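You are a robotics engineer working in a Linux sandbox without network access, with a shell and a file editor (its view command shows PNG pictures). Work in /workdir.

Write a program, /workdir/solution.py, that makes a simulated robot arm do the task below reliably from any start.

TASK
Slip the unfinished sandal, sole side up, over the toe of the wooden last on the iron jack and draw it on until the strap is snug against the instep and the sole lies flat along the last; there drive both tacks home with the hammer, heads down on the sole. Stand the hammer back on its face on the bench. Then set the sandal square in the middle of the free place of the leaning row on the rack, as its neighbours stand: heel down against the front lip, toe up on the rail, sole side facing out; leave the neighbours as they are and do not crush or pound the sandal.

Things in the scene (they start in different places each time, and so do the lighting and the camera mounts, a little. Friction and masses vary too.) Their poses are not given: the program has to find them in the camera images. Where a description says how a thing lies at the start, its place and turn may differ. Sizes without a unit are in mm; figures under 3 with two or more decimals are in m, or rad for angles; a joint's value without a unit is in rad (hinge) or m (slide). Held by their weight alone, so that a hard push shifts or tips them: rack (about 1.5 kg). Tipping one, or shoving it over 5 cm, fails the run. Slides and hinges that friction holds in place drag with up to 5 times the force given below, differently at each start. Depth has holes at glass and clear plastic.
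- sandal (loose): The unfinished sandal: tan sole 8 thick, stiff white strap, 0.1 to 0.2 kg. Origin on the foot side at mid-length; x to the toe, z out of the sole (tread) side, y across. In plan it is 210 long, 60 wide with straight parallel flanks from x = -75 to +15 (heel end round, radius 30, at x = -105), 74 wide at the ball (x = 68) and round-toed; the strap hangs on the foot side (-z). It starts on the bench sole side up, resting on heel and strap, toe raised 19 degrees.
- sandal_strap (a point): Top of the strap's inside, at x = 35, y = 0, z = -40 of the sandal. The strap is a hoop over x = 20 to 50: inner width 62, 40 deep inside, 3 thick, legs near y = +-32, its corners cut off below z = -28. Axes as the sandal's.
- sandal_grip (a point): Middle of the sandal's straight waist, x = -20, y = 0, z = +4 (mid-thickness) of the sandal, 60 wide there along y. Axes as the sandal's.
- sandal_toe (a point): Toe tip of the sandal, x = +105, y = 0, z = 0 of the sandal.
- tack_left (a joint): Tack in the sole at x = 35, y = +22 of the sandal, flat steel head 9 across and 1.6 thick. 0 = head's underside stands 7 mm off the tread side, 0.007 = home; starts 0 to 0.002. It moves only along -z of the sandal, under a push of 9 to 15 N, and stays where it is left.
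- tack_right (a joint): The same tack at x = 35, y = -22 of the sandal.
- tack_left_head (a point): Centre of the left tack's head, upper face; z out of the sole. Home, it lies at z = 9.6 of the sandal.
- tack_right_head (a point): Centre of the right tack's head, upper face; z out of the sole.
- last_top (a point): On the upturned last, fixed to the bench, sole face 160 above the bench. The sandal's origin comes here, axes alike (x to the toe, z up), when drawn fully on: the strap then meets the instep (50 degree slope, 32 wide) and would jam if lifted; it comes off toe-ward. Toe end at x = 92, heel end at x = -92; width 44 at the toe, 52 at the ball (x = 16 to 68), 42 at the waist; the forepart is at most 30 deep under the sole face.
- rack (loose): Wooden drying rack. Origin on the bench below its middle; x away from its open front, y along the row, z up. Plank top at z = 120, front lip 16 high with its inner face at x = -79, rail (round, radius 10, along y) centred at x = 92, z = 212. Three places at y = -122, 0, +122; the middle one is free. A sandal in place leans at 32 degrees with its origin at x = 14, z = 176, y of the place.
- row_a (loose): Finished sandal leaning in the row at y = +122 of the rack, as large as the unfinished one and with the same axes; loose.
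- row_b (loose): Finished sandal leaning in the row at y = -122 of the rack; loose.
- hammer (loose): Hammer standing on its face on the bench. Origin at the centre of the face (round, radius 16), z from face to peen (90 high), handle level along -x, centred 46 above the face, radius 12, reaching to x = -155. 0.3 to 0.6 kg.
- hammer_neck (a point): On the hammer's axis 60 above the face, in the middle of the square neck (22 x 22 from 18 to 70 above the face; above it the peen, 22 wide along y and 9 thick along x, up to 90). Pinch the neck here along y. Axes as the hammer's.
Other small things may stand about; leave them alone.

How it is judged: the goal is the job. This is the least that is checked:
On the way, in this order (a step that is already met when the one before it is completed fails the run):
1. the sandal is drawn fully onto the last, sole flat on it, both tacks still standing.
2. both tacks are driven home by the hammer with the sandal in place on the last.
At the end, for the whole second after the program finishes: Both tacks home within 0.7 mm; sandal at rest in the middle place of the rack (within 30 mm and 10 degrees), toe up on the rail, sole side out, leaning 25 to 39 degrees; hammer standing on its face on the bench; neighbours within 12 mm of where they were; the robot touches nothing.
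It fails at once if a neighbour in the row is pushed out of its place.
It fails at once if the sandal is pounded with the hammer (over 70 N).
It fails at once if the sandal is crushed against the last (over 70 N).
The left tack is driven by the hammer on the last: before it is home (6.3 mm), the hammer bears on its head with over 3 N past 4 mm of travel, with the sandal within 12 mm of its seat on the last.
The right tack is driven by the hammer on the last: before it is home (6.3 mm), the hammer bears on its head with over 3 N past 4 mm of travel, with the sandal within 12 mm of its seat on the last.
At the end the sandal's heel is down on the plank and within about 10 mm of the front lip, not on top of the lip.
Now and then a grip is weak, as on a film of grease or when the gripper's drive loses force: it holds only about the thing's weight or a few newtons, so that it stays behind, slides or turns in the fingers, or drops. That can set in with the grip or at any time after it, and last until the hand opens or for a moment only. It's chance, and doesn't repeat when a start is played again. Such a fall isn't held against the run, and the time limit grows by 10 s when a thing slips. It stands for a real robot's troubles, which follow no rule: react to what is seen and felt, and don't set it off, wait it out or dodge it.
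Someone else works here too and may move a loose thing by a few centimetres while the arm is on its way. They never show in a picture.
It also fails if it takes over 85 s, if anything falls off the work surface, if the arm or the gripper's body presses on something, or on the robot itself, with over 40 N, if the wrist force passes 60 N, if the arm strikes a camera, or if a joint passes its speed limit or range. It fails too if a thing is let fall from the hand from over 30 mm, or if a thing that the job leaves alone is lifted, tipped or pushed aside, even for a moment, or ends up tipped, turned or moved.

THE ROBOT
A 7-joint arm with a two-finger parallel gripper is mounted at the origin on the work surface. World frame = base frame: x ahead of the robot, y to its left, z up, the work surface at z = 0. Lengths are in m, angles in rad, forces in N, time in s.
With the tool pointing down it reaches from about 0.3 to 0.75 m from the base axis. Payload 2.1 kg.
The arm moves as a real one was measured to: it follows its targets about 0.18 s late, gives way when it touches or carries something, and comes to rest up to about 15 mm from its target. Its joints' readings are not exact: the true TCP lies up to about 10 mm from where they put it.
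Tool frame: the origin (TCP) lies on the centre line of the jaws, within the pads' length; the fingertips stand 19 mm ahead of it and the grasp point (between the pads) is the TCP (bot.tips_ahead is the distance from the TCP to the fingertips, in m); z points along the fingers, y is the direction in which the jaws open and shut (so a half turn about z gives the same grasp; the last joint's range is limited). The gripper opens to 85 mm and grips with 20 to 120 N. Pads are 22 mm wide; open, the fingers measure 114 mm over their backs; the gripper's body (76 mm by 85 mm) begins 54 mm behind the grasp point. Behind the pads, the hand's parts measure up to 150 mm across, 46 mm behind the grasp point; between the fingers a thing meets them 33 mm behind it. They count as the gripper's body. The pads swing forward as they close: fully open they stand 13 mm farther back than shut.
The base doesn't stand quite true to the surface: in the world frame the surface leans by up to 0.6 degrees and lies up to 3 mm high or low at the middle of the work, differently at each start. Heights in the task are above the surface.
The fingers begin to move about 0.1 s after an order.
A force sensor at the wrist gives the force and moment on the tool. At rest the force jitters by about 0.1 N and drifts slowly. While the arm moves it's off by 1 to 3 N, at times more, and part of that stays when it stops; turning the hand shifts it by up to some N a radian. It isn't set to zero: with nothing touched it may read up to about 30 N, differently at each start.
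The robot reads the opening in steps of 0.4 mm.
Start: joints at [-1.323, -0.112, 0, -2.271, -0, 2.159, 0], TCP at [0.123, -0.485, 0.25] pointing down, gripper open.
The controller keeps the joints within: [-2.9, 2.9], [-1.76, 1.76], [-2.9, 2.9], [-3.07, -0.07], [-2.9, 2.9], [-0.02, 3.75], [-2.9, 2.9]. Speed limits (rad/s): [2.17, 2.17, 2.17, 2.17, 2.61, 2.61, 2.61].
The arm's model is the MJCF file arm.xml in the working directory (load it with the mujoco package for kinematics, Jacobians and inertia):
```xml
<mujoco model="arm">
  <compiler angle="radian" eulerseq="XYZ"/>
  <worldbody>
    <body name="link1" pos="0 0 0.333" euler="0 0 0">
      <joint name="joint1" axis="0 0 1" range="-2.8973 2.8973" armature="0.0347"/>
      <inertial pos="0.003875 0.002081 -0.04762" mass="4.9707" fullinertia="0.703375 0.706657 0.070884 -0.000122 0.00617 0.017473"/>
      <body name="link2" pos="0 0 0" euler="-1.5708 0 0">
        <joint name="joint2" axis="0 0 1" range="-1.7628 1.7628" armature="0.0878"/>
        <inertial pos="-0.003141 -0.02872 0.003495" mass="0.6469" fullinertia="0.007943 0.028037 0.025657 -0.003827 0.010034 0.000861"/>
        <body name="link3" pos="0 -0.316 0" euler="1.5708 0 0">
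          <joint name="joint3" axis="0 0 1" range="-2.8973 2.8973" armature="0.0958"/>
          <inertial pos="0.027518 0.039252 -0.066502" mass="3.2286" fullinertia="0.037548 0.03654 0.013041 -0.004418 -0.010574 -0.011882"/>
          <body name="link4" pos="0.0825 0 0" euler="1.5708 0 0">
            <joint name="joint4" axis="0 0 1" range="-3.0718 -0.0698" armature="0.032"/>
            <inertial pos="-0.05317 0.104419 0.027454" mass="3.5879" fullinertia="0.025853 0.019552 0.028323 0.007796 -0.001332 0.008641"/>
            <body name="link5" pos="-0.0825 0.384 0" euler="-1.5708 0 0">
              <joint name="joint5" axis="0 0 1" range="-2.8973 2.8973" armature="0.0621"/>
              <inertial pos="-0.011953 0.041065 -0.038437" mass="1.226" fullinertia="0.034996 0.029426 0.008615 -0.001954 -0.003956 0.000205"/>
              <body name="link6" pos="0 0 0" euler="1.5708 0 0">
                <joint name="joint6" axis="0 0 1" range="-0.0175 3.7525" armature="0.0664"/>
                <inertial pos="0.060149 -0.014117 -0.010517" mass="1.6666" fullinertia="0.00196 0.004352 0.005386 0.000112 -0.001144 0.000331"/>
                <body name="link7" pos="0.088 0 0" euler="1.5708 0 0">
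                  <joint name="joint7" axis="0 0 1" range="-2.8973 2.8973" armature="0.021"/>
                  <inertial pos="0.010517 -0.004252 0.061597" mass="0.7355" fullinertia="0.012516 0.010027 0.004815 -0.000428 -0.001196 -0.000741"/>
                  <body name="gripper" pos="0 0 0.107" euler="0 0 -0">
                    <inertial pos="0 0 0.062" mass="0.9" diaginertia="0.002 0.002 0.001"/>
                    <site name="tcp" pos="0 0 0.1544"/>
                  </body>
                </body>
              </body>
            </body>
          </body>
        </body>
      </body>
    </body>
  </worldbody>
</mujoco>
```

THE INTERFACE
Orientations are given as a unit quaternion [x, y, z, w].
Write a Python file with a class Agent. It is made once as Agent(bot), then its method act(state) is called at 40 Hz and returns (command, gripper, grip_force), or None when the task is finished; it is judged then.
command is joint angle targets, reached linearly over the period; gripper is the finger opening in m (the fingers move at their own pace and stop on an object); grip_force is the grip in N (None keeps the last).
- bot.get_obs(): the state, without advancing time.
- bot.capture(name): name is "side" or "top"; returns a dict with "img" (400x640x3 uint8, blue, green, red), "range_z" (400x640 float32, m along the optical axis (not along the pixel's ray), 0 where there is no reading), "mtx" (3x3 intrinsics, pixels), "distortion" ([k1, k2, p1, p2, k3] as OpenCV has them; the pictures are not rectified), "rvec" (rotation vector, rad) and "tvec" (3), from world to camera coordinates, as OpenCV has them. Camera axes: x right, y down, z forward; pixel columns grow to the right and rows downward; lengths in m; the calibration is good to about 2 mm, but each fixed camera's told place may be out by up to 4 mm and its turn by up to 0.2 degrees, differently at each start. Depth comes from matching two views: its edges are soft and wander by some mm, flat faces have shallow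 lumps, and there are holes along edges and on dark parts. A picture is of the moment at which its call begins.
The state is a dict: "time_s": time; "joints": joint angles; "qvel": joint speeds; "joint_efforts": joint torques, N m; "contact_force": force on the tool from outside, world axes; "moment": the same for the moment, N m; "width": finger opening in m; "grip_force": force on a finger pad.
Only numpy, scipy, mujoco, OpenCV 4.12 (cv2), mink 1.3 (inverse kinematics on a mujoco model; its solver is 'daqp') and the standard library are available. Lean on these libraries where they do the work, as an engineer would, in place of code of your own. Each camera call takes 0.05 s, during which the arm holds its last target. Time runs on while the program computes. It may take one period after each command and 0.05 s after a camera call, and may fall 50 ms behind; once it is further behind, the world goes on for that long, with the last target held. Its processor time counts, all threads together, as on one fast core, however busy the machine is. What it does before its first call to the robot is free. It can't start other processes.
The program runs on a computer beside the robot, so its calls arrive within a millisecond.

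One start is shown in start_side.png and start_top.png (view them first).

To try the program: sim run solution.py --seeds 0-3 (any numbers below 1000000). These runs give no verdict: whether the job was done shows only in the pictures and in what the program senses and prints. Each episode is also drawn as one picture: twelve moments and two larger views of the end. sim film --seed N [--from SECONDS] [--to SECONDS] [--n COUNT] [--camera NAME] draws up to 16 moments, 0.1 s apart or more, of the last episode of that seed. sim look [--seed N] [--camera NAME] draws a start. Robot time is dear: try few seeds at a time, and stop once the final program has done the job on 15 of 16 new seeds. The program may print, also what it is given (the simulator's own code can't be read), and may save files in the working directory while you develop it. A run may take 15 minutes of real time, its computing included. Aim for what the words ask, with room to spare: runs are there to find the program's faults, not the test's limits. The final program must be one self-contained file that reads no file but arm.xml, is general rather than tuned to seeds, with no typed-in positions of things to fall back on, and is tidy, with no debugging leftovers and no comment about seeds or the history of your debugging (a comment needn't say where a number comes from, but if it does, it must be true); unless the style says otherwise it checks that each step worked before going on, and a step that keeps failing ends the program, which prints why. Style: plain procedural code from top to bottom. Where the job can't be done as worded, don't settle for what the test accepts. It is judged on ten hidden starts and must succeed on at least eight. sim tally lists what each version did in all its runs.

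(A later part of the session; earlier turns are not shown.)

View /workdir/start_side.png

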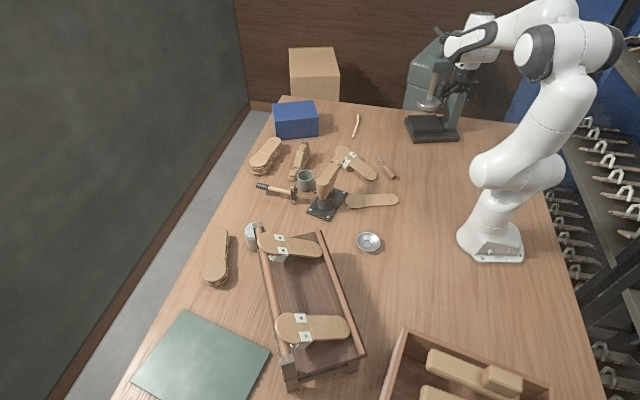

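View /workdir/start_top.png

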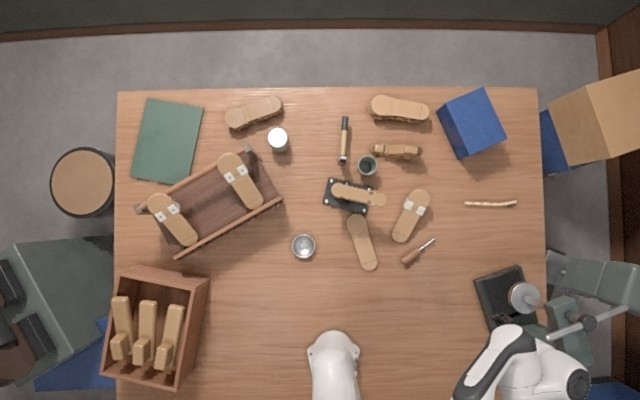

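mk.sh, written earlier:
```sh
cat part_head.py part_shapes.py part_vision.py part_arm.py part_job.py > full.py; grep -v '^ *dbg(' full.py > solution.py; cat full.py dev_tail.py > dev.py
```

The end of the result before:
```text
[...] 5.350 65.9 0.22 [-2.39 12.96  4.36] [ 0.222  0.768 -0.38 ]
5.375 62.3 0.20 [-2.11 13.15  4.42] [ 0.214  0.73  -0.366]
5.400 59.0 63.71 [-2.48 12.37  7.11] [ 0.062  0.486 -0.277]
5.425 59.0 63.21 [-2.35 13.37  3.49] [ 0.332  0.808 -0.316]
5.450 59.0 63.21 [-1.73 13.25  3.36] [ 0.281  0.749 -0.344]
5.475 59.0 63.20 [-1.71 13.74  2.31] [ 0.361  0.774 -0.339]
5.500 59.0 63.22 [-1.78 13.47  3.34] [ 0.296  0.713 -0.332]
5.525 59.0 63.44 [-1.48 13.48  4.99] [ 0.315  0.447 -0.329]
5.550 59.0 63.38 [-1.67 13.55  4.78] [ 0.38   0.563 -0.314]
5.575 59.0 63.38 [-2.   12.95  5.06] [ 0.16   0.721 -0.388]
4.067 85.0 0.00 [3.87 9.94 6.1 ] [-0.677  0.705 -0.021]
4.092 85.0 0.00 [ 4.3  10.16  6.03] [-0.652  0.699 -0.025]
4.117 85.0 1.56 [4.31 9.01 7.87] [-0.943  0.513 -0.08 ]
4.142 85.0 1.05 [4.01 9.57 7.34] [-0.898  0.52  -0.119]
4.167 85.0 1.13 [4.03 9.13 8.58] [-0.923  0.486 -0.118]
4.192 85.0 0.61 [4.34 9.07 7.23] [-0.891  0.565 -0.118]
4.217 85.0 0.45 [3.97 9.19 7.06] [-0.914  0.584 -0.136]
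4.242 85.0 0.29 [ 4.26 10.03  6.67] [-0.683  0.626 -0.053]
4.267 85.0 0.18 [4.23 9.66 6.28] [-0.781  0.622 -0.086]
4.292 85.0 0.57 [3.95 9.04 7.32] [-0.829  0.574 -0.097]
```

```bash
cd /workdir; cat > cal_tail.py <<'E'
def job(r):
    survey(r);r.held=None
    r.lookout = shifted(r.goal, np.r_[-0.11 * r.goal[:2, 3] / np.linalg.norm(r.goal[:2, 3]), 0])
    yield from move(r, r.lookout)
    r.opening=0.;out=[]
    L=apply(r.last,np.array([-.02,0,0]));yl=yaw_of(r.last)
    for p,yaw,lean,h in(((.45,-.5),-.4,.33,0),((.45,-.5),-.4,0,0),(L[:2],yl,0,.16),(L[:2],0,0,.16),(L[:2],.5,.5,.16)):
        T=pose(*p,h+.036,yaw,lean)
        yield from move(r,shifted(r.goal,(.23-r.goal[2,3])*UP*(h>0)+.02*UP),pose(*p,.23 if h or not out else .07,yaw,lean),T)
        yield from hold(r,.4)
        ok=yield from feel(r,-UP,.03,.012,2.)
        yield from hold(r,.05)
        H=hand(r);low=apply(H,grid((-11,11),(0,),(-19,)))[:,2].min()
        say(r,f'tip {ok} {(low-h)*1e3:.1f}');out.append((r.state['joints'],r.base,h,low-h))
    _pk.dump(out,open(f'data/touch{np.random.default_rng().integers(1e6)}.pk','wb'))
E
cat dev.py cal_tail.py > calrun.py; sim run calrun.py --seeds 1,3,14 | grep -E 'seed|tip'
cat > v.py <<'E'
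from ov import *
r=[]
T,C,S=load('4173')
for t in(21.4,24.9):
    i=min(range(4,len(C)-1,2),key=lambda i:abs(C[i][2]['time_s']-t));V=views(C,i);H=at(C[i])
    P=H@inv(HAMMER_GRASP)
    r.append(np.hstack([crop(C[i+k],V[k],apply(P,np.array([-.06,0,.04])),[(apply(P,HAMMER.edges[::2,:3]),(0,0,255))],h=40,s=6) for k in(0,1)]))
sheet(r,2)
E
python v.py
```

View /workdir/pics/s.png

```text
seed 1: ran (19.79 s, 0.19 s of it while the program computed)
      4.7 s  tip True 4.0
      7.5 s  tip True 4.6
     11.8 s  tip True 4.5
     15.4 s  tip True 4.5
     18.5 s  tip True 3.2
seed 3: ran (23.09 s, 0.22 s of it while the program computed)
      5.3 s  tip True -2.4
      8.6 s  tip True -1.7
     13.7 s  tip True -0.7
     18.3 s  tip True -0.7
     21.8 s  tip True -1.8
seed 14: ran (19.94 s, 0.09 s of it while the program computed)
      4.7 s  tip True 3.2
      7.5 s  tip True 3.8
     11.8 s  tip True 4.3
     15.5 s  tip True 4.3
     18.6 s  tip True 2.7
seed 1 drawn, picture: /workdir/pics/film_32_1.png
seed 3 drawn, picture: /workdir/pics/film_32_3.png
seed 14 drawn, picture: /workdir/pics/film_32_14.png
Traceback (most recent call last):
  File "/workdir/v.py", line 5, in <module>
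    i=min(range(4,len(C)-1,2),key=lambda i:abs(C[i][2]['time_s']-t));V=views(C,i);H=at(C[i])
ValueError: min() iterable argument is empty
```

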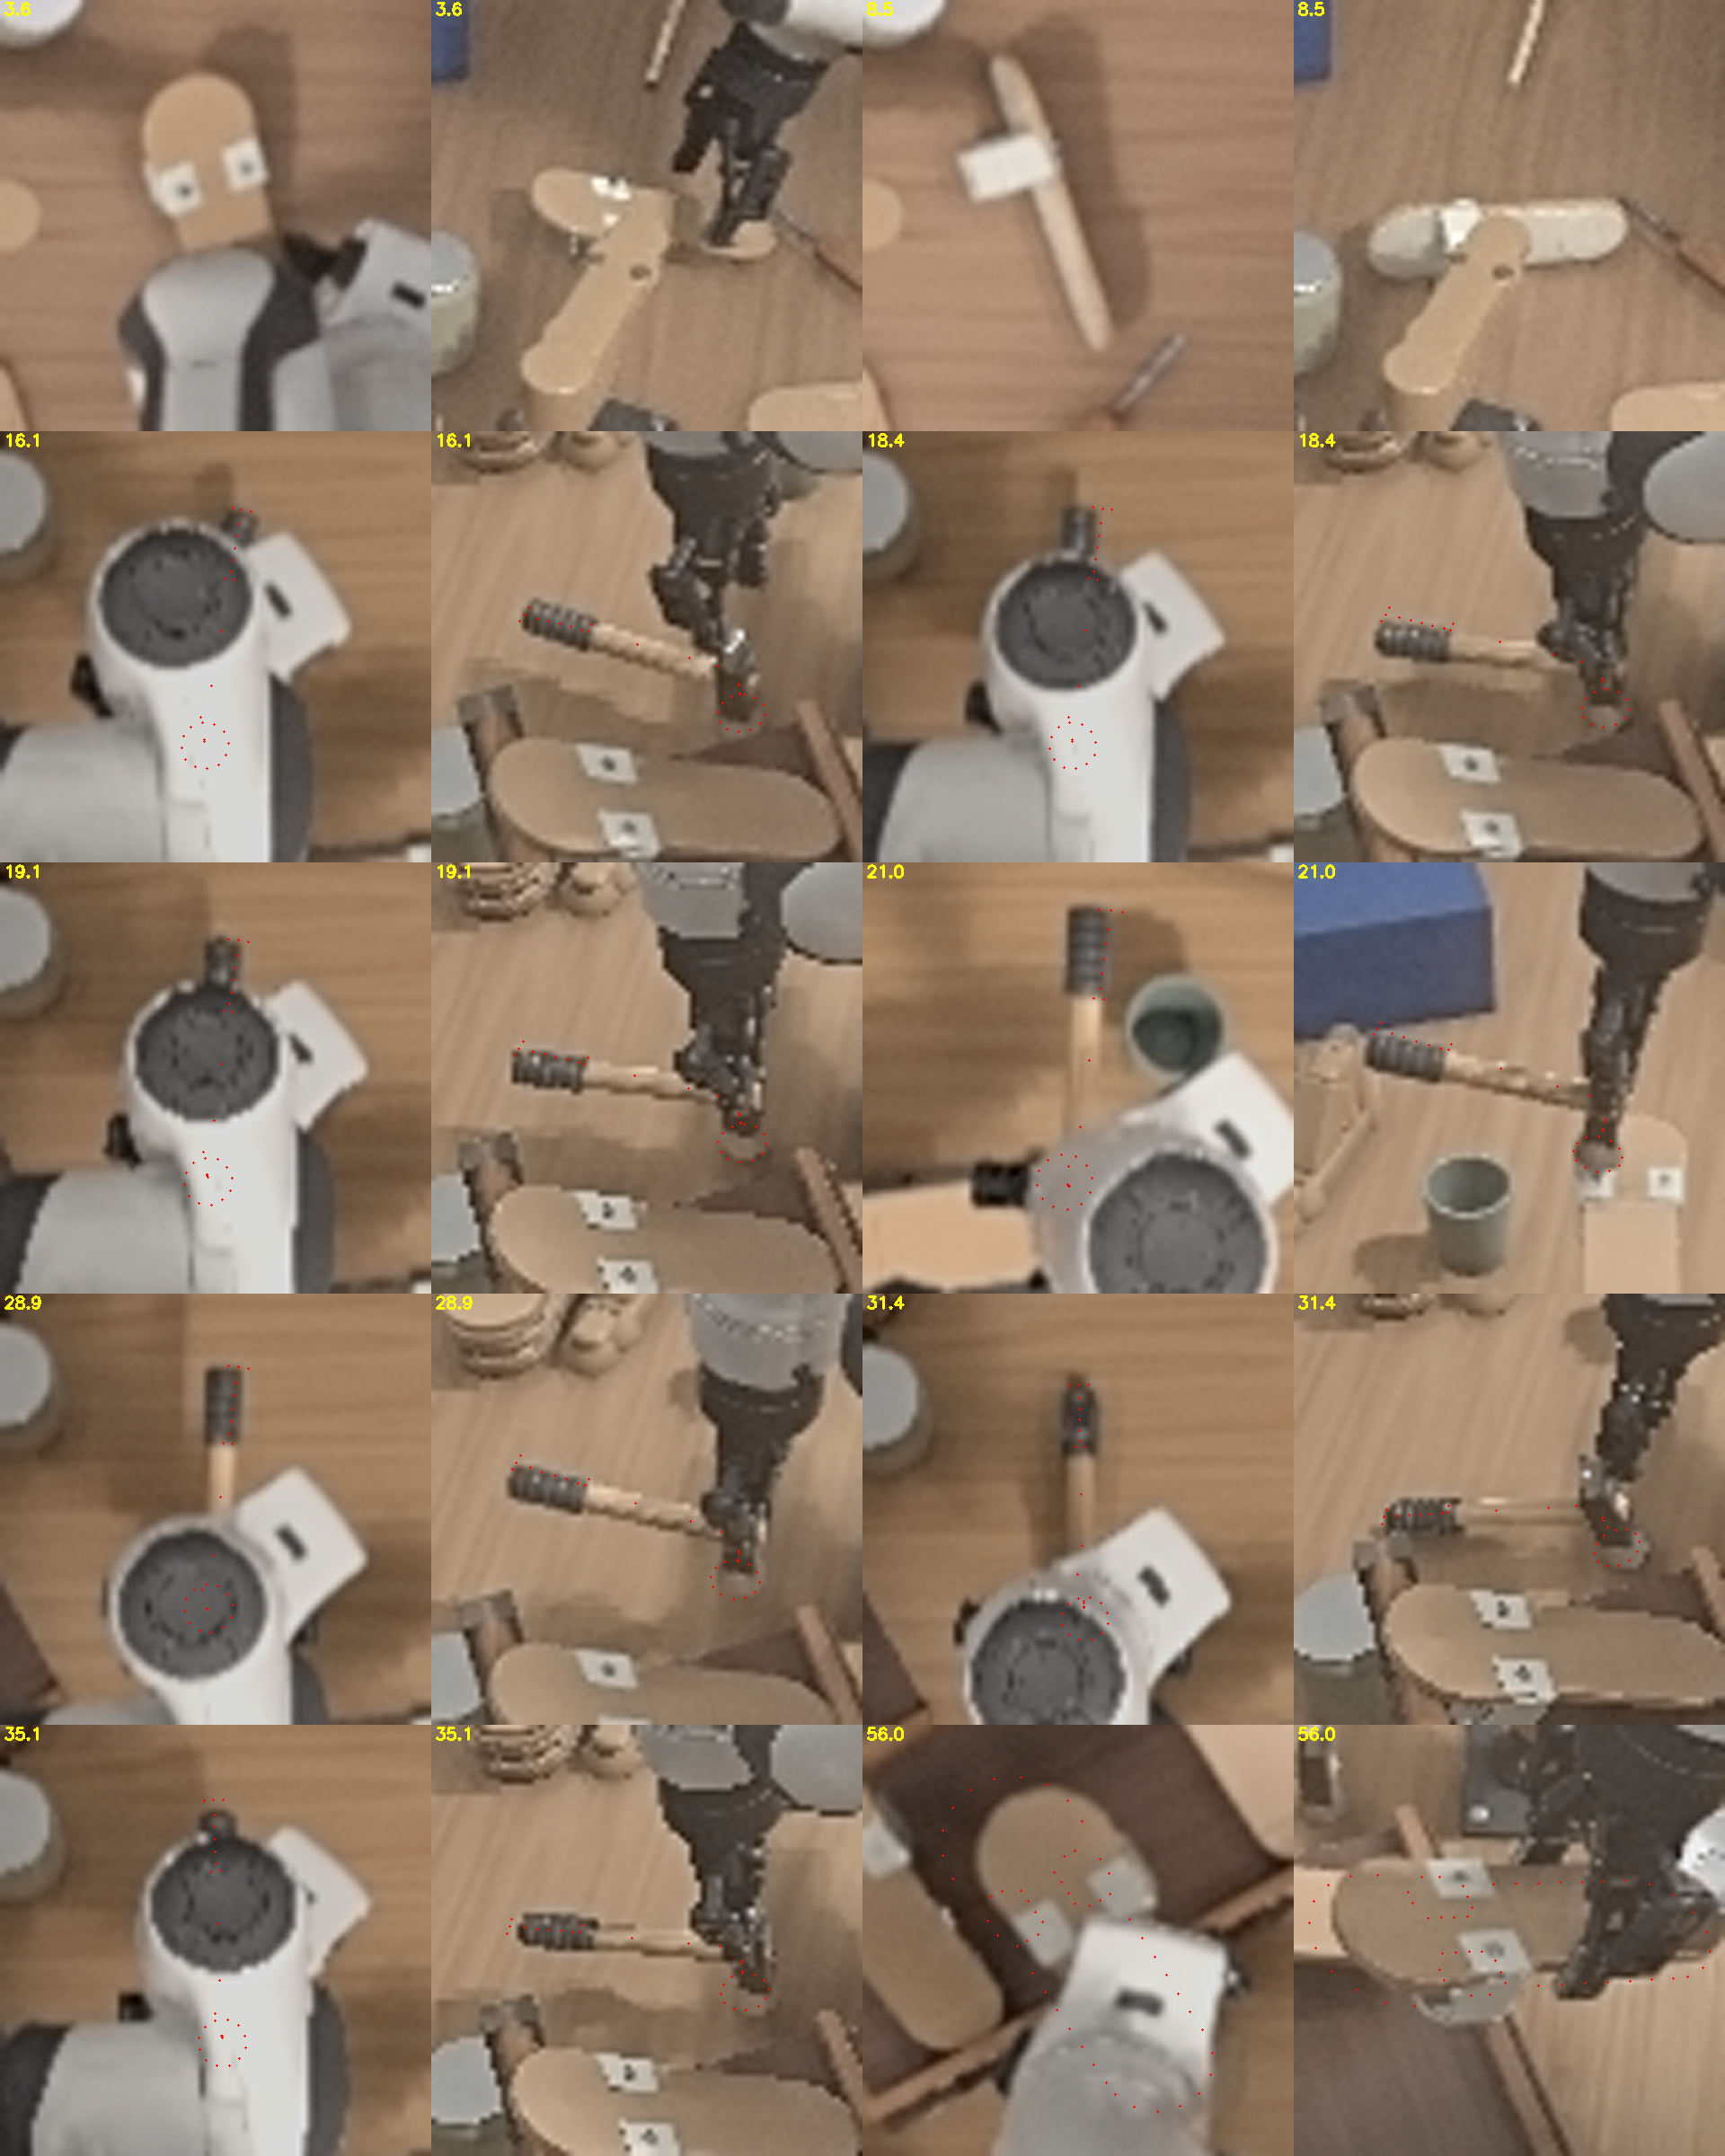

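```bash
cd /workdir; cat > cal2.py <<'E'
exec(open('cal.py').read().split('def nll')[0].replace("        if M and np.linalg","        if m[1]=='pinched' and not ham and abs(x[1])<.0012: Jr=np.zeros((3,7));mujoco.mj_jacSite(R.model,R.data,None,Jr,0);YAW.append((H[:3,2]@Jr,x[3]))\n        if M and np.linalg").replace("D={}","D={};YAW=[]"))
A=[];y=[];g=[];sn=[]
for i,M in enumerate(D.values()):
    for m in M: A.append(np.r_[m[0],0]);y.append(m[1]);g.append(i);sn.append(.0015 if m[3] else .001)
for a,b in YAW: A.append(np.r_[a,0,0,0]);y.append(b);g.append(-1);sn.append(.008)
for i,f in enumerate(glob.glob('data/touch*.pk')):
    for q,base,h,e in pickle.load(open(f,'rb')):
        hand(R,q);mujoco.mj_comPos(R.model,R.data);J=np.zeros((3,7));mujoco.mj_jacSite(R.model,R.data,J,None,0);A.append(np.r_[J[2],0,0,1]);y.append(-e);g.append(100+i);sn.append(.0008)
A,y,g,sn=map(np.array,(A,y,g,sn))
for sm in(.008,.015):
  K=(A*([0]*7+[.0015**2]*2+[.0025**2]))@A.T*(g[:,None]==g)+np.diag(sn**2)+sm**2*A[:,:7]@A[:,:7].T
  mu=sm**2*A[:,:7].T@np.linalg.solve(K,y);print(mu*1e3);res=(y-A[:,:7]@mu)*1e3;print(res[(g>=0)&(g<100)].std(),abs(res[(g>=0)&(g<100)]).max(),res[g<0],res[g>=100])
E
OMP_NUM_THREADS=1 python cal2.py | tail -6
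```

```text
7630 ['5.6', '-8.5', '3.1']
8438 ['-1.0', '-8.4', 'H7.5', '4.3']
[ -2.   -3.4   7.9  -7.8  16.2 -15.4  -7.7]
1.7432909740342937 3.6788294102148584 [-7.1 -7.8 -1.8 -7.7  9.5  2.1  6.8  4.4  9.3] [-0.8 -2.4 -1.5 -1.5  0.1  0.  -1.6 -1.2 -1.2  0.3  5.6  4.   3.7  3.7  5.3]
[ -7.5  -3.6  13.1  -6.6  23.2 -16.7 -16.3]
1.6310484890414025 3.238656110323922 [-7.6 -7.8 -2.  -8.8  8.4  2.1  6.9  4.3  9.2] [-1.3 -2.9 -2.  -2.  -0.5 -0.4 -2.1 -1.8 -1.7 -0.4  5.1  3.4  3.2  3.2  4.7]
```

```bash
cd /workdir; python - <<'E'
from lib import *
T,C,S=load('8438');v=np.array([x[0]['qvel'] for x in T]);t=np.array([x[0]['time_s'] for x in T]);print([(j+1,round(abs(v[:,j]).max(),2),round(t[abs(v[:,j]).argmax()],1)) for j in range(7)])
i=abs(v[:,4]).argmax()
for k in range(i-24,i+12,3): print(t[k],T[k][0]['joints'],v[k])
from ed import *
ed('part_arm.py','''    model = mujoco.MjModel.from_xml_path("arm.xml")\n''','''    model = mujoco.MjModel.from_xml_path("arm.xml")\n    model.qpos0[:] = -JOINT_ERROR\n''',
"TOP_SPEED =","# True angle less reading, fitted to where the cameras saw held things and where the fingertips touched.\nJOINT_ERROR = np.array([-7.5, -3.6, 13.1, -6.6, 23.2, -16.7, -16.3]) / 1000\nTOP_SPEED =",
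'''def move_guarded(r, goal, speed, limit, soft=None):
    """Move straight to `goal`, but stop if the force changes by `limit`. True if it got there."""''','''def move_guarded(r, goal, speed, limit, soft=None, pad_limit=np.inf):
    """Move straight to `goal`, but stop if the force changes by `limit` or a pad is touched. True if it got there."""''',
"np.linalg.norm(force(r) - zero) > limit:",'np.linalg.norm(force(r) - zero) > limit or r.state["grip_force"] > pad_limit:')
ed('part_job.py',"np.eye(2) * 0.005 ** 2\n","np.eye(2) * 0.002 ** 2\n    note_clutter(r, [top, side])\n","np.eye(2) * 0.002 ** 2\n    gain","np.eye(2) * 0.001 ** 2\n    gain",
"(0.006, 0.003, 0.004, 0.004, 0.08, 0.005)","(0.006, 0.003, 0.004, 0.004, 0.08, 0.015)",
'''    yield from hold(r, 0.15)
    return [make_view''','''    yield from hold(r, 0.15)
    if gap(hand(r), r.goal)[0] > 0.02:
        raise Failed("the hand does not get to where it is sent")
    return [make_view''')
between('part_job.py','# ---------------------------------------------------------------- handling the sandal','def pinch(','''# ---------------------------------------------------------------- keeping clear of things

def boxes(*rows):
    """Boxes from rows of (x from, x to, half width in y, z from, z to), as their middles and half sizes."""
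    return [(np.array([a + b, 0, c + d]) / 2000, np.array([b - a, 2 * y, d - c]) / 2000) for a, b, y, c, d in rows]


SANDAL_BODY = boxes((-105, 20, 30, 0, 8), (20, 105, 37, 0, 8), (20, 50, 34, -43, 0))
HAMMER_BODY = boxes((-16, 16, 16, 0, 90), (-155, 0, 12, 0, 58))
LAST_SKIN = np.vstack([grid(range(-90, 71, 10), (-24, 0, 24), (0, -15, -30)), grid((82,), (-18, 18), (0, -12, -24)),
                       grid((92,), (0,), (0, -12, -24)), grid(range(-90, 21, 11), (-20, 20), range(-130, -30, 15))])
SOLE_SKIN = grid(range(-100, 101, 10), (-35, 35), (4,))


def hand_body(opening):
    half = opening * 500
    return boxes((-12, 12, half + 14, -14, 15), (-14, 14, half + 24, 15, 32), (-19, 19, max(half + 33, 66), 32, 95),
                 (-38, 38, 43, 54, 154), (-55, 55, 55, 154, 270))


def distances(body, points):
    """From each point to a body made of boxes; negative inside it."""
    excess = np.array([abs(points - middle) - half for middle, half in body])
    return (np.linalg.norm(np.maximum(excess, 0), axis=2) + np.minimum(excess.max(2), 0)).min(0)


def note_clutter(r, views):
    """Keep the points of everything that stands on the bench, but for the sandal and the hammer."""
    found = []
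    for view in views:
        depth = cv2.medianBlur(view.depth, 3)
        smeared = cv2.morphologyEx(depth, cv2.MORPH_GRADIENT, np.ones((3, 3))) > 0.022
        points = cloud(SimpleNamespace(**{**vars(view), "depth": depth * ~smeared}), 1)
        found.append(points[(points[:, 2] > 0.012) & (points[:, 2] < 0.25)])
    cells = np.round(np.vstack(found) / 0.004).astype(int)
    points = cells[np.unique(cells @ [10 ** 6, 10 ** 3, 1], return_index=True)[1]] * 0.004
    for T, body in ((r.sandal, SANDAL_BODY), (r.hammer, HAMMER_BODY), (r.last, boxes((-92, 92, 26, -140, 0)))):
        beneath = np.min([distances(body, apply(inv(T), points + rise * UP)) for rise in (0, 0.02, 0.04)], axis=0)
        points = points[beneath > 0.014]
    r.clutter = np.vstack([points, apply(r.last, LAST_SKIN)])


def clearance(body, poses, points):
    """The least distance from the points to a body on straight legs through the poses."""
    steps = [poses[-1]]
    for A, B in zip(poses, poses[1:]):
        steps += [shifted(A, s * (B - A)[:3, 3]) for s in np.linspace(0, 1, 2 + int(gap(A, B)[0] / 0.025))[:-1]]
    return distances(body, np.vstack([apply(inv(T), points) for T in steps])).min(initial=1.0)


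def choose_way(grasps, ways_to, T, body, points):
    """The best (opening, [high, hover, grasp]) for the thing at T, by its cost and its room among the points.

    `grasps` lists (cost, opening, grasp), and ways_to(grasp) gives (cost, way) pairs."""
    points = points[np.linalg.norm(points[:, :2] - T[:2, 3], axis=1) < 0.2]
    bounds = [min(clearance(hand_body(opening), [grasp], points), 0.016) - cost for cost, opening, grasp in grasps]
    best, choice = -0.02, None
    for i in np.argsort(bounds)[::-1][:10]:
        cost, opening, grasp = grasps[i]
        for extra, way in ways_to(grasp):
            if bounds[i] - extra > best:
                room = clearance(hand_body(opening), way, points)
                carried = clearance(body, [shifted(H @ inv(grasp) @ T, 0.005 * UP) for H in way[:2]], points)
                score = min(room, 0.016, carried + 0.008) - cost - extra
                if score > best:
                    best, choice = score, (opening, way)
    if choice is None:
        raise Failed("there is no room for the hand")
    dbg(f"way {best*1000:.1f} {choice[0]} {coordinates(inv(T) @ choice[1][2])*1000} {(choice[1][1]-choice[1][2])[:3,3]*1000}")
    return choice


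def plan_sandal_grasp(r):
    """Somewhere along the straight flanks, coming in at a slant if something overhangs."""
    def ways_to(grasp):
        for back in (0.012, 0.035, -0.02, 0.06, -0.04, 0.09):
            hover = shifted(grasp, apply(pose(yaw=yaw_of(r.sandal)), np.array([-back, 0, 0.04 - 0.33 * back])))
            away = (hover - r.last @ pose(x=0.07))[:2, 3]
            for aside in (0, 0.05):
                high = shifted(hover, (*(aside * away / np.linalg.norm(away)), 0.22 - hover[2, 3]))
                yield 0.02 * abs(back - 0.012) + 0.01 * aside, [high, hover, grasp]

    grasps = [(0.05 * abs(x + 0.02) + 0.008 * abs(lean) + 0.4 * (0.083 - opening), opening,
               r.sandal @ pose(x=x, z=z, lean=lean))
              for x, z in ((-0.02, 0.001), (-0.003, 0.001), (-0.035, 0.002), (-0.05, 0.005))
              for lean in (0, 0.22, 0.44, -0.25) for opening in (0.083, 0.074)]
    return choose_way(grasps, ways_to, r.sandal, SANDAL_BODY, r.clutter)


def plan_hammer_grasp(r):
    def ways_to(grasp):
        yield 0, [shifted(grasp, 0.16 * UP), shifted(grasp, 0.06 * UP), grasp]

    grasps = [(0.012 * abs(lean) + 0.3 * (0.05 - opening), opening, r.hammer @ pose(z=0.068, yaw=np.pi, lean=lean))
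              for lean in (0, -0.15, 0.15, -0.3, 0.3) for opening in (0.05, 0.038)]
    return choose_way(grasps, ways_to, r.hammer, HAMMER_BODY, np.vstack([r.clutter, apply(r.last, SOLE_SKIN)]))


def change_way(r, opening, way):
    """From one hover to another: straight across if there is room, else over the top."""
    across = [shifted(r.goal, 0.015 * UP), shifted(way[1], 0.015 * UP), way[1]]
    near = r.clutter[np.linalg.norm(r.clutter[:, :2] - r.goal[:2, 3], axis=1) < 0.2]
    r.opening = opening
    if clearance(hand_body(opening), [r.goal, *across], near) > 0.012:
        yield from move(r, *across)
    else:
        yield from move(r, r.way[0], *way[:2])
    r.way = way


# ---------------------------------------------------------------- taking hold

def lower_onto(r, grasp):
    """Bring the open fingers down round a thing. If one lands on it, step that way and give False."""
    start, zero = r.goal, np.r_[force(r), r.state["moment"]]
    if (yield from move_guarded(r, grasp, 0.055, 5, pad_limit=0.15)):
        return True
    if gap(hand(r), grasp)[0] < 0.006:
        yield from move(r, r.goal @ pose(z=0.002))
        return True
    pushed, turned = np.split(np.r_[force(r, 1), r.state["moment"]] - zero, 2)
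    lever = (turned + np.cross(SENSOR_TO_TCP * grasp[:3, 2], pushed)) @ grasp[:3, 0] / np.linalg.norm(pushed)
    say(r, "a finger came down on something")
    dbg(f"lever {lever*1000:.0f} pushed {pushed} short {gap(hand(r), grasp)[0]*1000:.1f}")
    # A touch beyond the pads' inner faces is on the finger's back, from something beside the thing.
    inside = abs(lever) < r.opening / 2 + 0.014
    yield from move(r, start)
    shift_base(r, (-0.005 if inside else 0.003) * np.sign(lever) * grasp[:3, 1] * [1, 1, 0])
    yield from move(r, start)
    return False


''')
ed('part_job.py','def check_sandal(r):','''# ---------------------------------------------------------------- handling the sandal

SANDAL_GRASP = pose(x=-0.020, z=0.001)
SANDAL_WIDTH = 0.060
CLEAR_OF_TOE = 0.120


def check_sandal(r):''',
'''    r.opening = 0.085
    high, hover, grasp = way_to_sandal(r)
    yield from move(r, high, hover)
''','''    r.opening, r.way = plan_sandal_grasp(r)
    yield from move(r, *r.way[:2])
''',
'''            high, hover, grasp = way_to_sandal(r)
            yield from move(r, shifted(r.goal, 0.015 * UP), shifted(hover, 0.015 * UP), hover)
        elif (yield from lower_onto(r, grasp)):''','''            yield from change_way(r, *plan_sandal_grasp(r))
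        elif (yield from lower_onto(r, r.way[2])):''',
"    r.bench_place = r.sandal\n","    high, hover, grasp = r.bench_way = r.way\n    r.bench_place = r.sandal\n",
'''        yield from fingers(r, 0.072)
        yield from move(r, shifted(r.sandal @ SANDAL_GRASP, (r.goal - grasp)[2, 3] * UP))''','''        yield from fingers(r, 0.072)
        yield from move(r, shifted(r.sandal @ inv(r.bench_place) @ grasp, (r.goal - grasp)[2, 3] * UP))''',
'''    r.sandal = r.bench_place
    high, hover, grasp = way_to_sandal(r)
''','''    high, hover, grasp = r.bench_way
''',
"yield from fingers(r, 0.085)\n    yield from move(r, shifted(r.goal, (hover","yield from fingers(r, 0.076)\n    yield from move(r, shifted(r.goal, (hover",
"        yield from fingers(r, 0.085)\n    r.held = None\n","        yield from fingers(r, 0.076)\n    r.held = None\n",
'''        raise Failed("the sandal does not lie sole side up anywhere within reach")
''','''        raise Failed("the sandal does not lie sole side up anywhere within reach")
    note_clutter(r, views)
''',
'''        # With the toe raised the hand leans out of the top camera's way.
        yield from move(r, *way, sandal_over_last(r, CLEAR_OF_TOE + 0.01, 0.066, np.radians(28)))''','''        # With the toe raised the hand leans out of the top camera's way.
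        lean = np.radians(28) + lean_of(r.held)
        yield from move(r, *way, sandal_over_last(r, CLEAR_OF_TOE + 0.01, 0.017 + 0.105 * np.sin(lean), lean))''',
"shifted(r.hammer @ HAMMER_GRASP, 0.16 * UP))","plan_hammer_grasp(r)[1][0])",
"HAMMER_GRASP = pose(z=0.068, yaw=np.pi)\n","","HAMMER_OPENING = 0.052\n","","HAMMER_RIM = arc((0, 0, 0), 16, 0, 330, 12)[:, :3]\n","",
'''    r.opening = HAMMER_OPENING
    yield from move(r, r.hammer @ HAMMER_GRASP @ pose(z=0.06))
''','''    r.opening, r.way = plan_hammer_grasp(r)
    yield from move(r, r.way[1])
''',
'''        r.hammer = seen
        if distance > 0.006 or angle > 0.08:
            say(r, "the hammer has been moved")
            yield from move(r, r.hammer @ HAMMER_GRASP @ pose(z=0.06))
        elif (yield from lower_onto(r, r.hammer @ HAMMER_GRASP)):
            break''','''        if distance > 0.008 or angle > 0.08:
            say(r, "the hammer has been moved")
            r.hammer = seen
            yield from change_way(r, *plan_hammer_grasp(r))
        elif (yield from lower_onto(r, r.way[2])):
            break''',
'''    yield from pinch(r, HAMMER_WIDTH, 110, "hammer")
    views''','''    r.hammer_opening = r.opening
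    yield from pinch(r, HAMMER_WIDTH, 110, "hammer")
    views''',"fingers(r, HAMMER_OPENING, soft","fingers(r, r.hammer_opening, soft",
"pose(*r.hammer[:2, 3], r.goal[2, 3] + 0.03, yaw_of(r.goal)),","shifted(r.hammer, 0.2 * UP) @ inv(r.held),")
ed('part_arm.py',"    mujoco.mj_crb(r.model, r.data)\n","    mujoco.mj_makeM(r.model, r.data)\n")
s=open('ov.py').read().replace("def views(","HAMMER_GRASP=pose(z=.068,yaw=np.pi)\ndef views(");open('ov.py','w').write(s)
E
sh mk.sh; cat > v.py <<'E'
from sv import *
import solution,time
rr=[]
for L in('3718','2188','5048','7630','3378','1809'):
    T,C,S=load(L);t0=time.process_time();r=surveyed(C);t1=time.process_time()
    if L=='3718': r.sandal=C[6][4]['sandal']
    im=np.zeros((600,640,3),np.uint8);px=lambda P:np.c_[(.2-P[:,1])*900,(.85-P[:,0])*900].astype(int)
    P=r.clutter[np.argsort(r.clutter[:,2])];col=cv2.applyColorMap((P[:,2]*1200).clip(0,255).astype(np.uint8)[:,None],cv2.COLORMAP_TURBO)[:,0]
    for p,c in zip(px(P),col): cv2.circle(im,tuple(map(int,p)),2,tuple(map(int,c)),-1)
    for f,T0,th in((plan_sandal_grasp,r.sandal,SANDAL),(plan_hammer_grasp,r.hammer,HAMMER)):
        t2=time.process_time();o,w=f(r);print(L,'%.2f %.2f'%(t1-t0,time.process_time()-t2),o,coordinates(inv(T0)@w[2])*1e3,(w[1]-w[2])[:3,3]*1e3,(w[0]-w[1])[:3,3]*1e3,'room %.1f'%(clearance(hand_body(o),w,r.clutter)*1e3))
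        for p in px(apply(T0,th.edges[:,:3])): cv2.circle(im,tuple(map(int,p)),1,(255,255,255),-1)
        for m,h in hand_body(o)[:3]: cv2.polylines(im,[px(apply(w[2],m+h*np.array([[1,1,-1],[1,-1,-1],[-1,-1,-1],[-1,1,-1]]))).astype(np.int32)],True,(255,0,255))
    rr.append(im)
sheet(rr,3)
E
OMP_NUM_THREADS=1 python v.py
```

View /workdir/pics/s.png

```text
[(1, np.float64(1.07), np.float64(1.8)), (2, np.float64(0.88), np.float64(46.0)), (3, np.float64(0.06), np.float64(12.9)), (4, np.float64(0.9), np.float64(27.8)), (5, np.float64(2.38), np.float64(45.7)), (6, np.float64(1.17), np.float64(40.5)), (7, np.float64(2.2), np.float64(45.7))]
45.0583 [ 0.7288  0.0231 -0.0007 -2.5325  1.2302  3.1907 -1.1448] [-0.0002 -0.0001  0.0035 -0.0019 -0.0009  0.0038  0.006 ]
45.1333 [ 0.7286  0.0229 -0.0007 -2.5326  1.2237  3.1907 -1.1401] [-0.0015 -0.0041 -0.005  -0.0023 -0.126   0.0063  0.1092]
45.2083 [ 0.7286  0.0222 -0.0007 -2.5326  1.2148  3.1907 -1.1315] [-0.0021 -0.0117 -0.0017 -0.0031 -0.1479 -0.0046  0.143 ]
45.2833 [ 0.7286  0.0208 -0.0015 -2.5341  1.1985  3.1907 -1.1161] [ 0.0012 -0.0211 -0.0223 -0.042  -0.2918 -0.0011  0.2771]
45.3583 [ 0.7286  0.0192 -0.0038 -2.539   1.1721  3.1907 -1.0912] [-0.0017 -0.0169 -0.0348 -0.0822 -0.361   0.0004  0.3548]
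45.4333 [ 0.7285  0.0187 -0.0054 -2.5437  1.1566  3.1908 -1.0754] [ 0.001   0.0074 -0.0024 -0.0158  0.02   -0.0076 -0.0281]
45.5083 [ 0.7281  0.0179 -0.0023 -2.5421  1.1843  3.1907 -1.0988] [-0.0176 -0.0639  0.054  -0.013   0.3073  0.0002 -0.3101]
45.5833 [ 0.7242  0.0026 -0.0005 -2.5539  1.1642  3.1907 -1.0862] [-0.1068 -0.3667 -0.0041 -0.3522 -1.0379 -0.011   0.8533]
45.6583 [ 0.7093 -0.0375 -0.0021 -2.5938  1.0291  3.1851 -0.9672] [-0.3021 -0.649  -0.0136 -0.6283 -2.3789 -0.1281  2.1535]
45.7333 [ 0.6857 -0.0845 -0.0021 -2.6374  0.8557  3.1729 -0.8079] [-0.3106 -0.6127  0.0095 -0.5364 -2.1537 -0.1838  1.9589]
45.8083 [ 0.6639 -0.1312 -0.0011 -2.6756  0.7116  3.1576 -0.6797] [-0.2737 -0.6467  0.0117 -0.4891 -1.7434 -0.2347  1.5085]
45.8833 [ 0.6427 -0.1829 -0.0009 -2.7112  0.5843  3.1362 -0.5714] [-0.3004 -0.7447  0.001  -0.4594 -1.6887 -0.3538  1.4216]
3718 0.85 0.10 0.074 [-50.   0.   5.   0. 440.  -0.] [-10.3   6.2  36. ] [  0.    0.  161.3] room 8.5
3718 0.85 0.03 0.05 [    0.     -0.     68.  -3141.6     0.      0. ] [ 0.  0. 60.] [  0.   0. 100.] room 30.8
2188 0.79 0.06 0.083 [-20.  -0.   1.   0.  -0.   0.] [-11.2  -4.4  36. ] [  0.    0.  155.3] room 72.7
2188 0.79 0.03 0.05 [   -0.     -0.     68.  -3141.6  -150.     -0. ] [ 0.  0. 60.] [  0.   0. 100.] room 29.4
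5048 0.74 0.06 0.083 [  -20.     -0.      1.  -6283.2    -0.     -0. ] [-8.1  8.8 36. ] [  0.    0.  155.3] room 116.6
5048 0.74 0.06 0.05 [  -0.     0.    68.  3141.6   -0.    -0. ] [ 0.  0. 60.] [  0.   0. 100.] room 39.2
7630 0.78 0.34 0.083 [-35.   0.   2.   0. 220.   0.] [-34.3   7.   28.4] [-28.5 -41.1 166.9] room 18.4
7630 0.78 0.07 0.05 [  -0.     0.    68.  3141.6 -300.    -0. ] [ 0.  0. 60.] [  0.   0. 100.] room 20.9
3378 0.65 0.06 0.083 [-20.   0.   1.   0.  -0.   0.] [-11.5   3.3  36. ] [  0.    0.  155.3] room 100.2
3378 0.65 0.04 0.05 [  -0.     0.    68.  3141.6 -300.     0. ] [ 0.  0. 60.] [  0.   0. 100.] room 24.2
1809 0.74 0.07 0.083 [-20.   0.   1.   0.   0.   0.] [-11.2  -4.4  36. ] [  0.    0.  155.3] room 124.2
1809 0.74 0.03 0.05 [    0.      0.     68.  -3141.6    -0.     -0. ] [ 0.  0. 60.] [  0.   0. 100.] room 39.2
```

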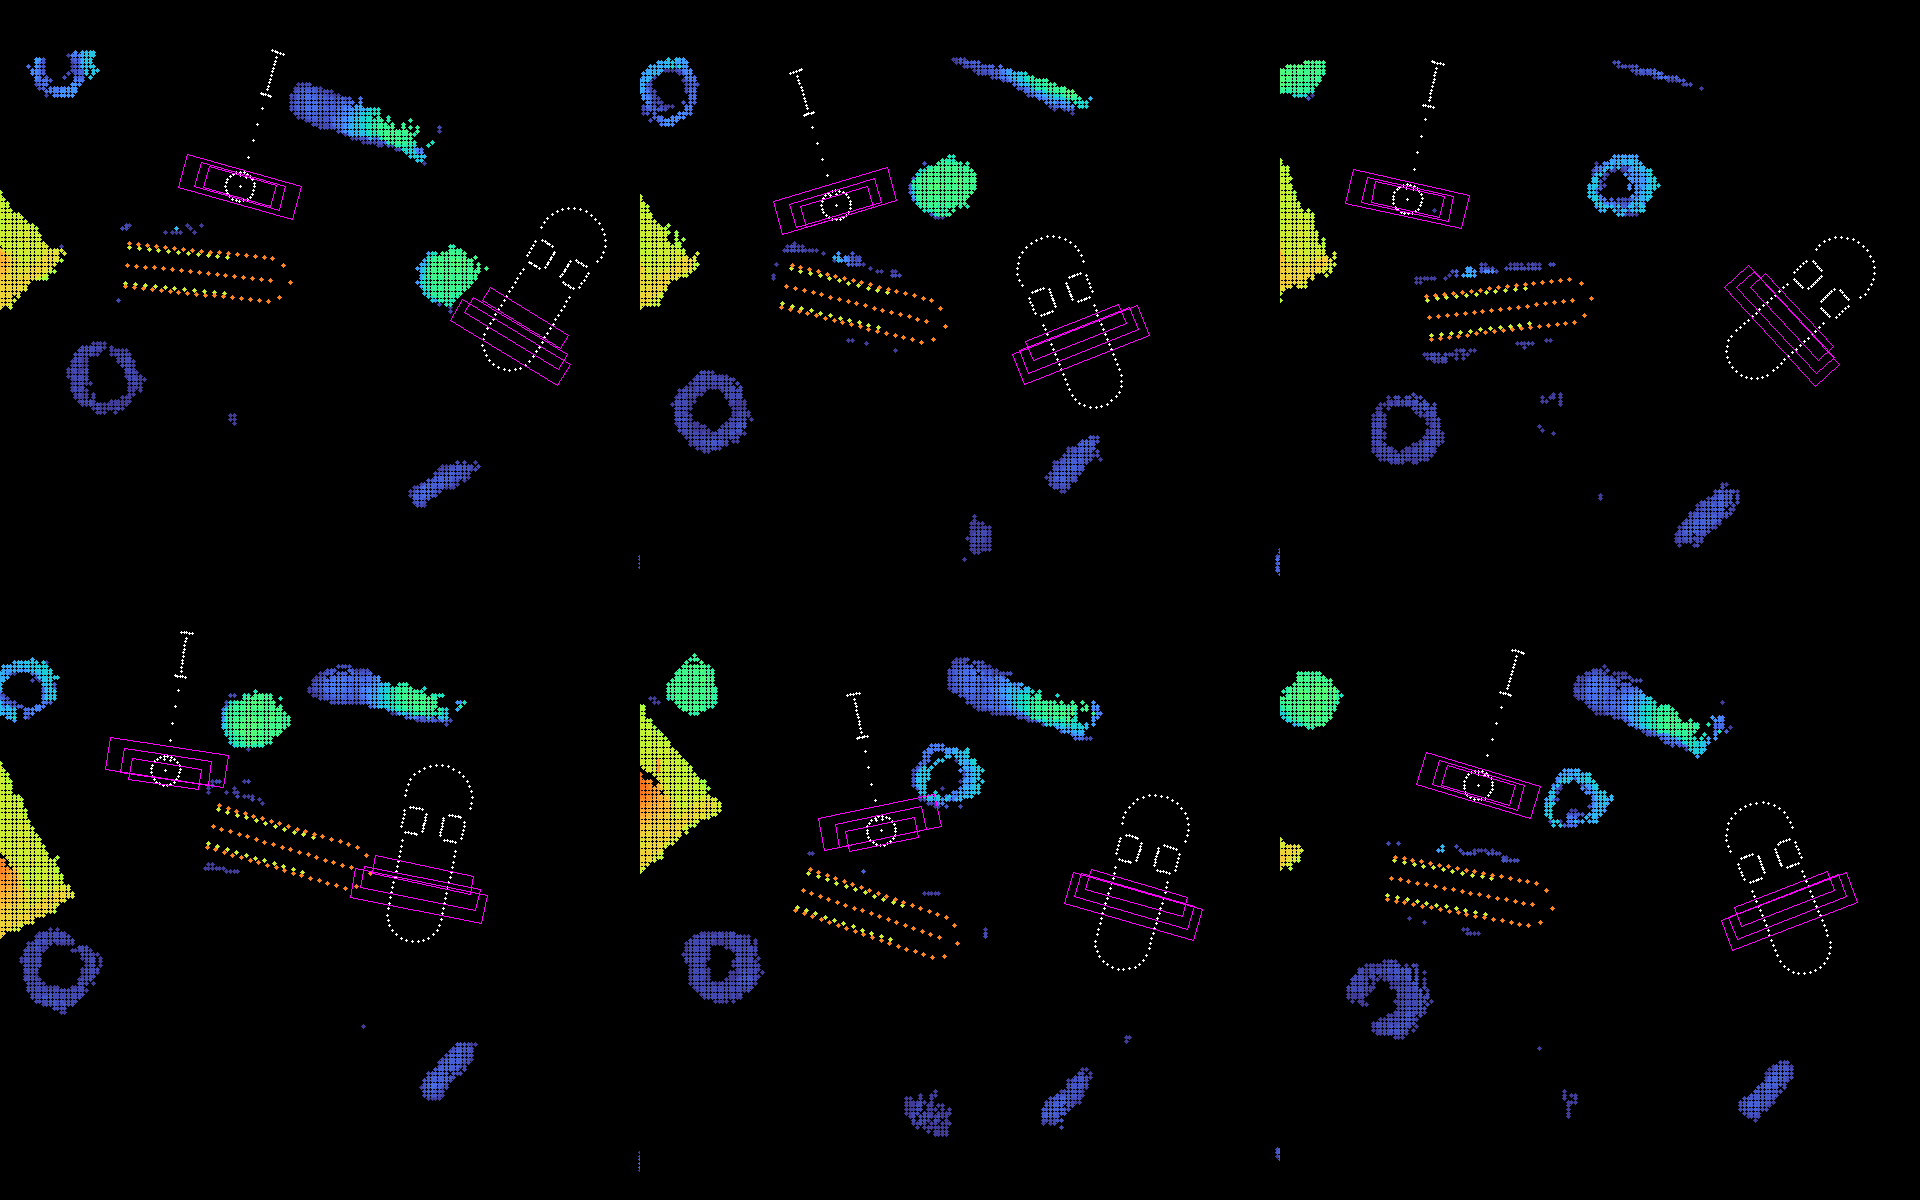

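```bash
cd /workdir; python - <<'E'
from ed import *
ed('part_arm.py',"limits=[mink.ConfigurationLimit(model)],\n","\n                        limits=[mink.ConfigurationLimit(model, min_distance_from_limits=0.05),\n                                mink.VelocityLimit(model, {f\"joint{n + 1}\": 0.55 * TOP_SPEED[n] for n in range(7)})],\n",
"mink.Configuration(model, q), \n","mink.Configuration(model, q),\n",
"cost=[0, 0, 0.002, 0, 0, 0, 0]","cost=[0, 0, 0.002, 0, 0.0008, 0, 0]","TOP_SPEED = 0.72","TOP_SPEED = 0.7",
"def aim(r, goal):\n","def aim(r, goal, iterations=2):\n    \"\"\"Add the joint angles for `goal` to the plan.\"\"\"\n","for _ in range(2):\n        rate","for _ in range(iterations):\n        rate",
"r.goal[:3, 3]))\n    r.plan.extend","r.goal[:3, 3]), 8)\n    r.plan.extend")
ed('part_job.py',"0.012 * abs(lean) + 0.3","0.025 * abs(lean) + 0.3",
"    r.clutter = np.vstack([points, apply","    # Thin rims read too low.\n    raised = points[(points[:, 2] > 0.035) & (points[:, 2] < 0.065)] + 0.014 * UP\n    r.clutter = np.vstack([points, raised, apply",
"SANDAL_GRASP = pose(x=-0.020, z=0.001)\n","",
'''def take_hold(r):
    """Grip the sandal where it lies on the last or in the rack."""
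    grasp = r.sandal @ SANDAL_GRASP
''','''def take_hold(r):
    """Grip the sandal where it lies on the last or in the rack."""
    # Square to the sole, the hand would line up with the forearm at the rack, and the wrist would whirl.
    grasp = r.sandal @ pose(x=-0.020, z=0.001, lean=-0.25)
''',"sandal_over_place(r, -0.10, 0.11, -0.15)","sandal_over_place(r, -0.10, 0.10, 0)",
"yield from move(r, r.goal @ pose(z=0.11))","yield from move(r, r.goal @ pose(z=0.05), r.goal @ pose(x=-0.04, z=0.12))")
s=open('ov.py').read().replace("def views(","SANDAL_GRASP=pose(x=-.02,z=.001)\ndef views(");open('ov.py','w').write(s)
E
sh mk.sh; cat > kin.py <<'E'
from ov import *
np.set_printoptions(precision=2,suppress=True,linewidth=200)
g=np.random.default_rng(0);U=g.uniform
for n in range(24):
    r=make_robot(B());Q=[];E=[];TT=[]
    def go(*goals):
        k=len(Q)
        for T in path(r,goals,.35): aim(r,T);Q.append(r.solver.q);E.append(gap(hand(r,r.solver.q),T))
        TT.append((len(Q)-k)*DT)
    lean=[0,.22,.44,-.25][n%4]
    S=pose(U(.41,.58),U(-.41,-.27),.034,U(-.85,.4),.33);G=pose(x=-.02,lean=lean);L=pose(U(.48,.58),U(-.13,0),.16,U(-1.92,-1.22));K=pose(U(.5,.58),U(.31,.39),0,U(.48,.72));Hm=pose(U(.59,.7),U(-.08,.06),.068,U(-.4,.3),[0,0,-.3,.3][n%4])
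    go(shifted(r.goal,(-.027,.107,0)));go(shifted(S@G,.19*UP),S@G);l2=.49-lean
    go(shifted(S@G,.19*UP),L@pose(.13,0,.066,lean=l2)@G);go(L@pose(.12)@G);go(L@G);go(shifted(Hm,.16*UP),Hm)
    G2=pose(x=-.02,lean=-.25 if n<20 else 0);go(shifted(Hm,.16*UP),L@G2);go(L@pose(.11)@G2)
    go(shifted(r.goal,.085*UP),K@pose(-.1,0,.1)@PLACE@G2);go(K@PLACE@G2);q=r.solver.q;go(r.goal@pose(z=.05),r.goal@pose(x=-.04,z=.12))
    Q=np.array(Q);print(lean,'v',(abs(np.diff(Q,axis=0))/DT/TOP_SPEED*.7).max().round(2),'err',np.max(E,0)*1e3,'j3,5,7',abs(Q).max(0)[[2,4,6]],'j4',Q[:,3].min().round(2),Q[:,3].max().round(2),'j6',Q[:,5].max().round(2),'T %.1f'%sum(TT),q[[2,4,5]])
E
OMP_NUM_THREADS=1 python kin.py
```

```text
0 v 0.77 err [0.06 0.18] j3,5,7 [0.07 0.72 1.69] j4 -2.61 -1.55 j6 3.07 T 14.1 [-0.   -0.02  2.71]
0.22 v 0.77 err [0.02 0.14] j3,5,7 [0.09 1.11 1.89] j4 -2.61 -1.93 j6 3.0 T 17.1 [ 0.   -0.1   2.75]
0.44 v 0.77 err [ 3.42 17.35] j3,5,7 [1.25 1.33 2.36] j4 -2.69 -1.16 j6 3.2 T 18.1 [-0.   -0.06  2.72]
-0.25 v 0.73 err [0.05 0.23] j3,5,7 [0.15 0.65 1.95] j4 -2.61 -1.91 j6 2.83 T 18.0 [-0.   -0.01  2.74]
0 v 0.75 err [0.05 0.15] j3,5,7 [0.1  1.03 2.15] j4 -2.69 -1.6 j6 2.92 T 17.9 [-0.    0.    2.76]
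0.22 v 0.77 err [0.07 0.15] j3,5,7 [0.48 0.97 1.69] j4 -2.65 -1.88 j6 3.52 T 15.9 [-0.   -0.09  2.73]
0.44 v 0.77 err [104.32 676.39] j3,5,7 [0.96 2.85 2.85] j4 -2.85 -1.6 j6 3.7 T 17.2 [0.45 2.64 3.7 ]
-0.25 v 0.74 err [0.05 0.19] j3,5,7 [0.02 0.67 1.62] j4 -2.61 -1.67 j6 2.83 T 16.6 [-0.   -0.1   2.66]
0 v 0.75 err [0.04 0.15] j3,5,7 [0.08 0.98 1.97] j4 -2.68 -1.72 j6 2.88 T 18.6 [-0.   -0.07  2.68]
0.22 v 0.75 err [0.05 0.17] j3,5,7 [0.4  1.85 2.35] j4 -2.81 -1.95 j6 3.05 T 17.7 [0.   0.07 2.7 ]
0.44 v 0.77 err [ 2.8  21.28] j3,5,7 [1.02 1.39 2.45] j4 -2.73 -1.45 j6 3.23 T 19.4 [-0.   -0.04  2.71]
-0.25 v 0.76 err [0.04 0.22] j3,5,7 [0.04 0.68 1.84] j4 -2.61 -1.99 j6 2.84 T 15.4 [-0.    0.03  2.7 ]
0 v 0.77 err [0.05 0.14] j3,5,7 [0.13 0.92 1.62] j4 -2.67 -1.67 j6 3.14 T 14.9 [ 0.   -0.11  2.77]
0.22 v 0.77 err [0.03 0.13] j3,5,7 [0.09 1.   1.85] j4 -2.61 -1.84 j6 3.0 T 18.1 [-0.   -0.    2.71]
0.44 v 0.77 err [ 4.43 34.17] j3,5,7 [1.48 2.69 2.74] j4 -2.71 -0.83 j6 3.34 T 19.6 [-0.    0.01  2.68]
-0.25 v 0.75 err [0.04 0.22] j3,5,7 [0.01 0.59 2.05] j4 -2.61 -1.86 j6 2.9 T 17.1 [-0.   -0.04  2.72]
0 v 0.74 err [0.03 0.13] j3,5,7 [0.05 0.69 1.63] j4 -2.61 -1.77 j6 2.82 T 16.3 [-0.   -0.03  2.69]
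0.22 v 0.77 err [0.05 0.16] j3,5,7 [0.06 1.17 2.09] j4 -2.66 -1.64 j6 3.02 T 16.8 [ 0.   -0.1   2.76]
0.44 v 0.77 err [ 9.99 37.66] j3,5,7 [1.6  1.47 2.32] j4 -2.69 -1.23 j6 3.29 T 19.4 [-0.    0.08  2.78]
-0.25 v 0.74 err [0.04 0.21] j3,5,7 [0.03 0.7  1.68] j4 -2.61 -1.92 j6 2.82 T 16.7 [ 0.   -0.1   2.76]
0 v 0.75 err [0.05 0.15] j3,5,7 [0.08 1.03 1.85] j4 -2.68 -1.59 j6 3.09 T 16.6 [-0.03 -0.47  3.09]
0.22 v 0.76 err [0.11 0.24] j3,5,7 [0.19 1.74 2.13] j4 -2.66 -1.84 j6 3.15 T 17.5 [0.02 0.31 3.1 ]
0.44 v 0.77 err [107.35 706.32] j3,5,7 [1.44 2.85 2.85] j4 -2.76 -1.58 j6 3.7 T 21.7 [0.32 2.59 3.67]
-0.25 v 0.73 err [0.05 0.2 ] j3,5,7 [0.03 0.67 1.68] j4 -2.61 -1.79 j6 3.08 T 17.2 [0.02 0.5  3.08]
```

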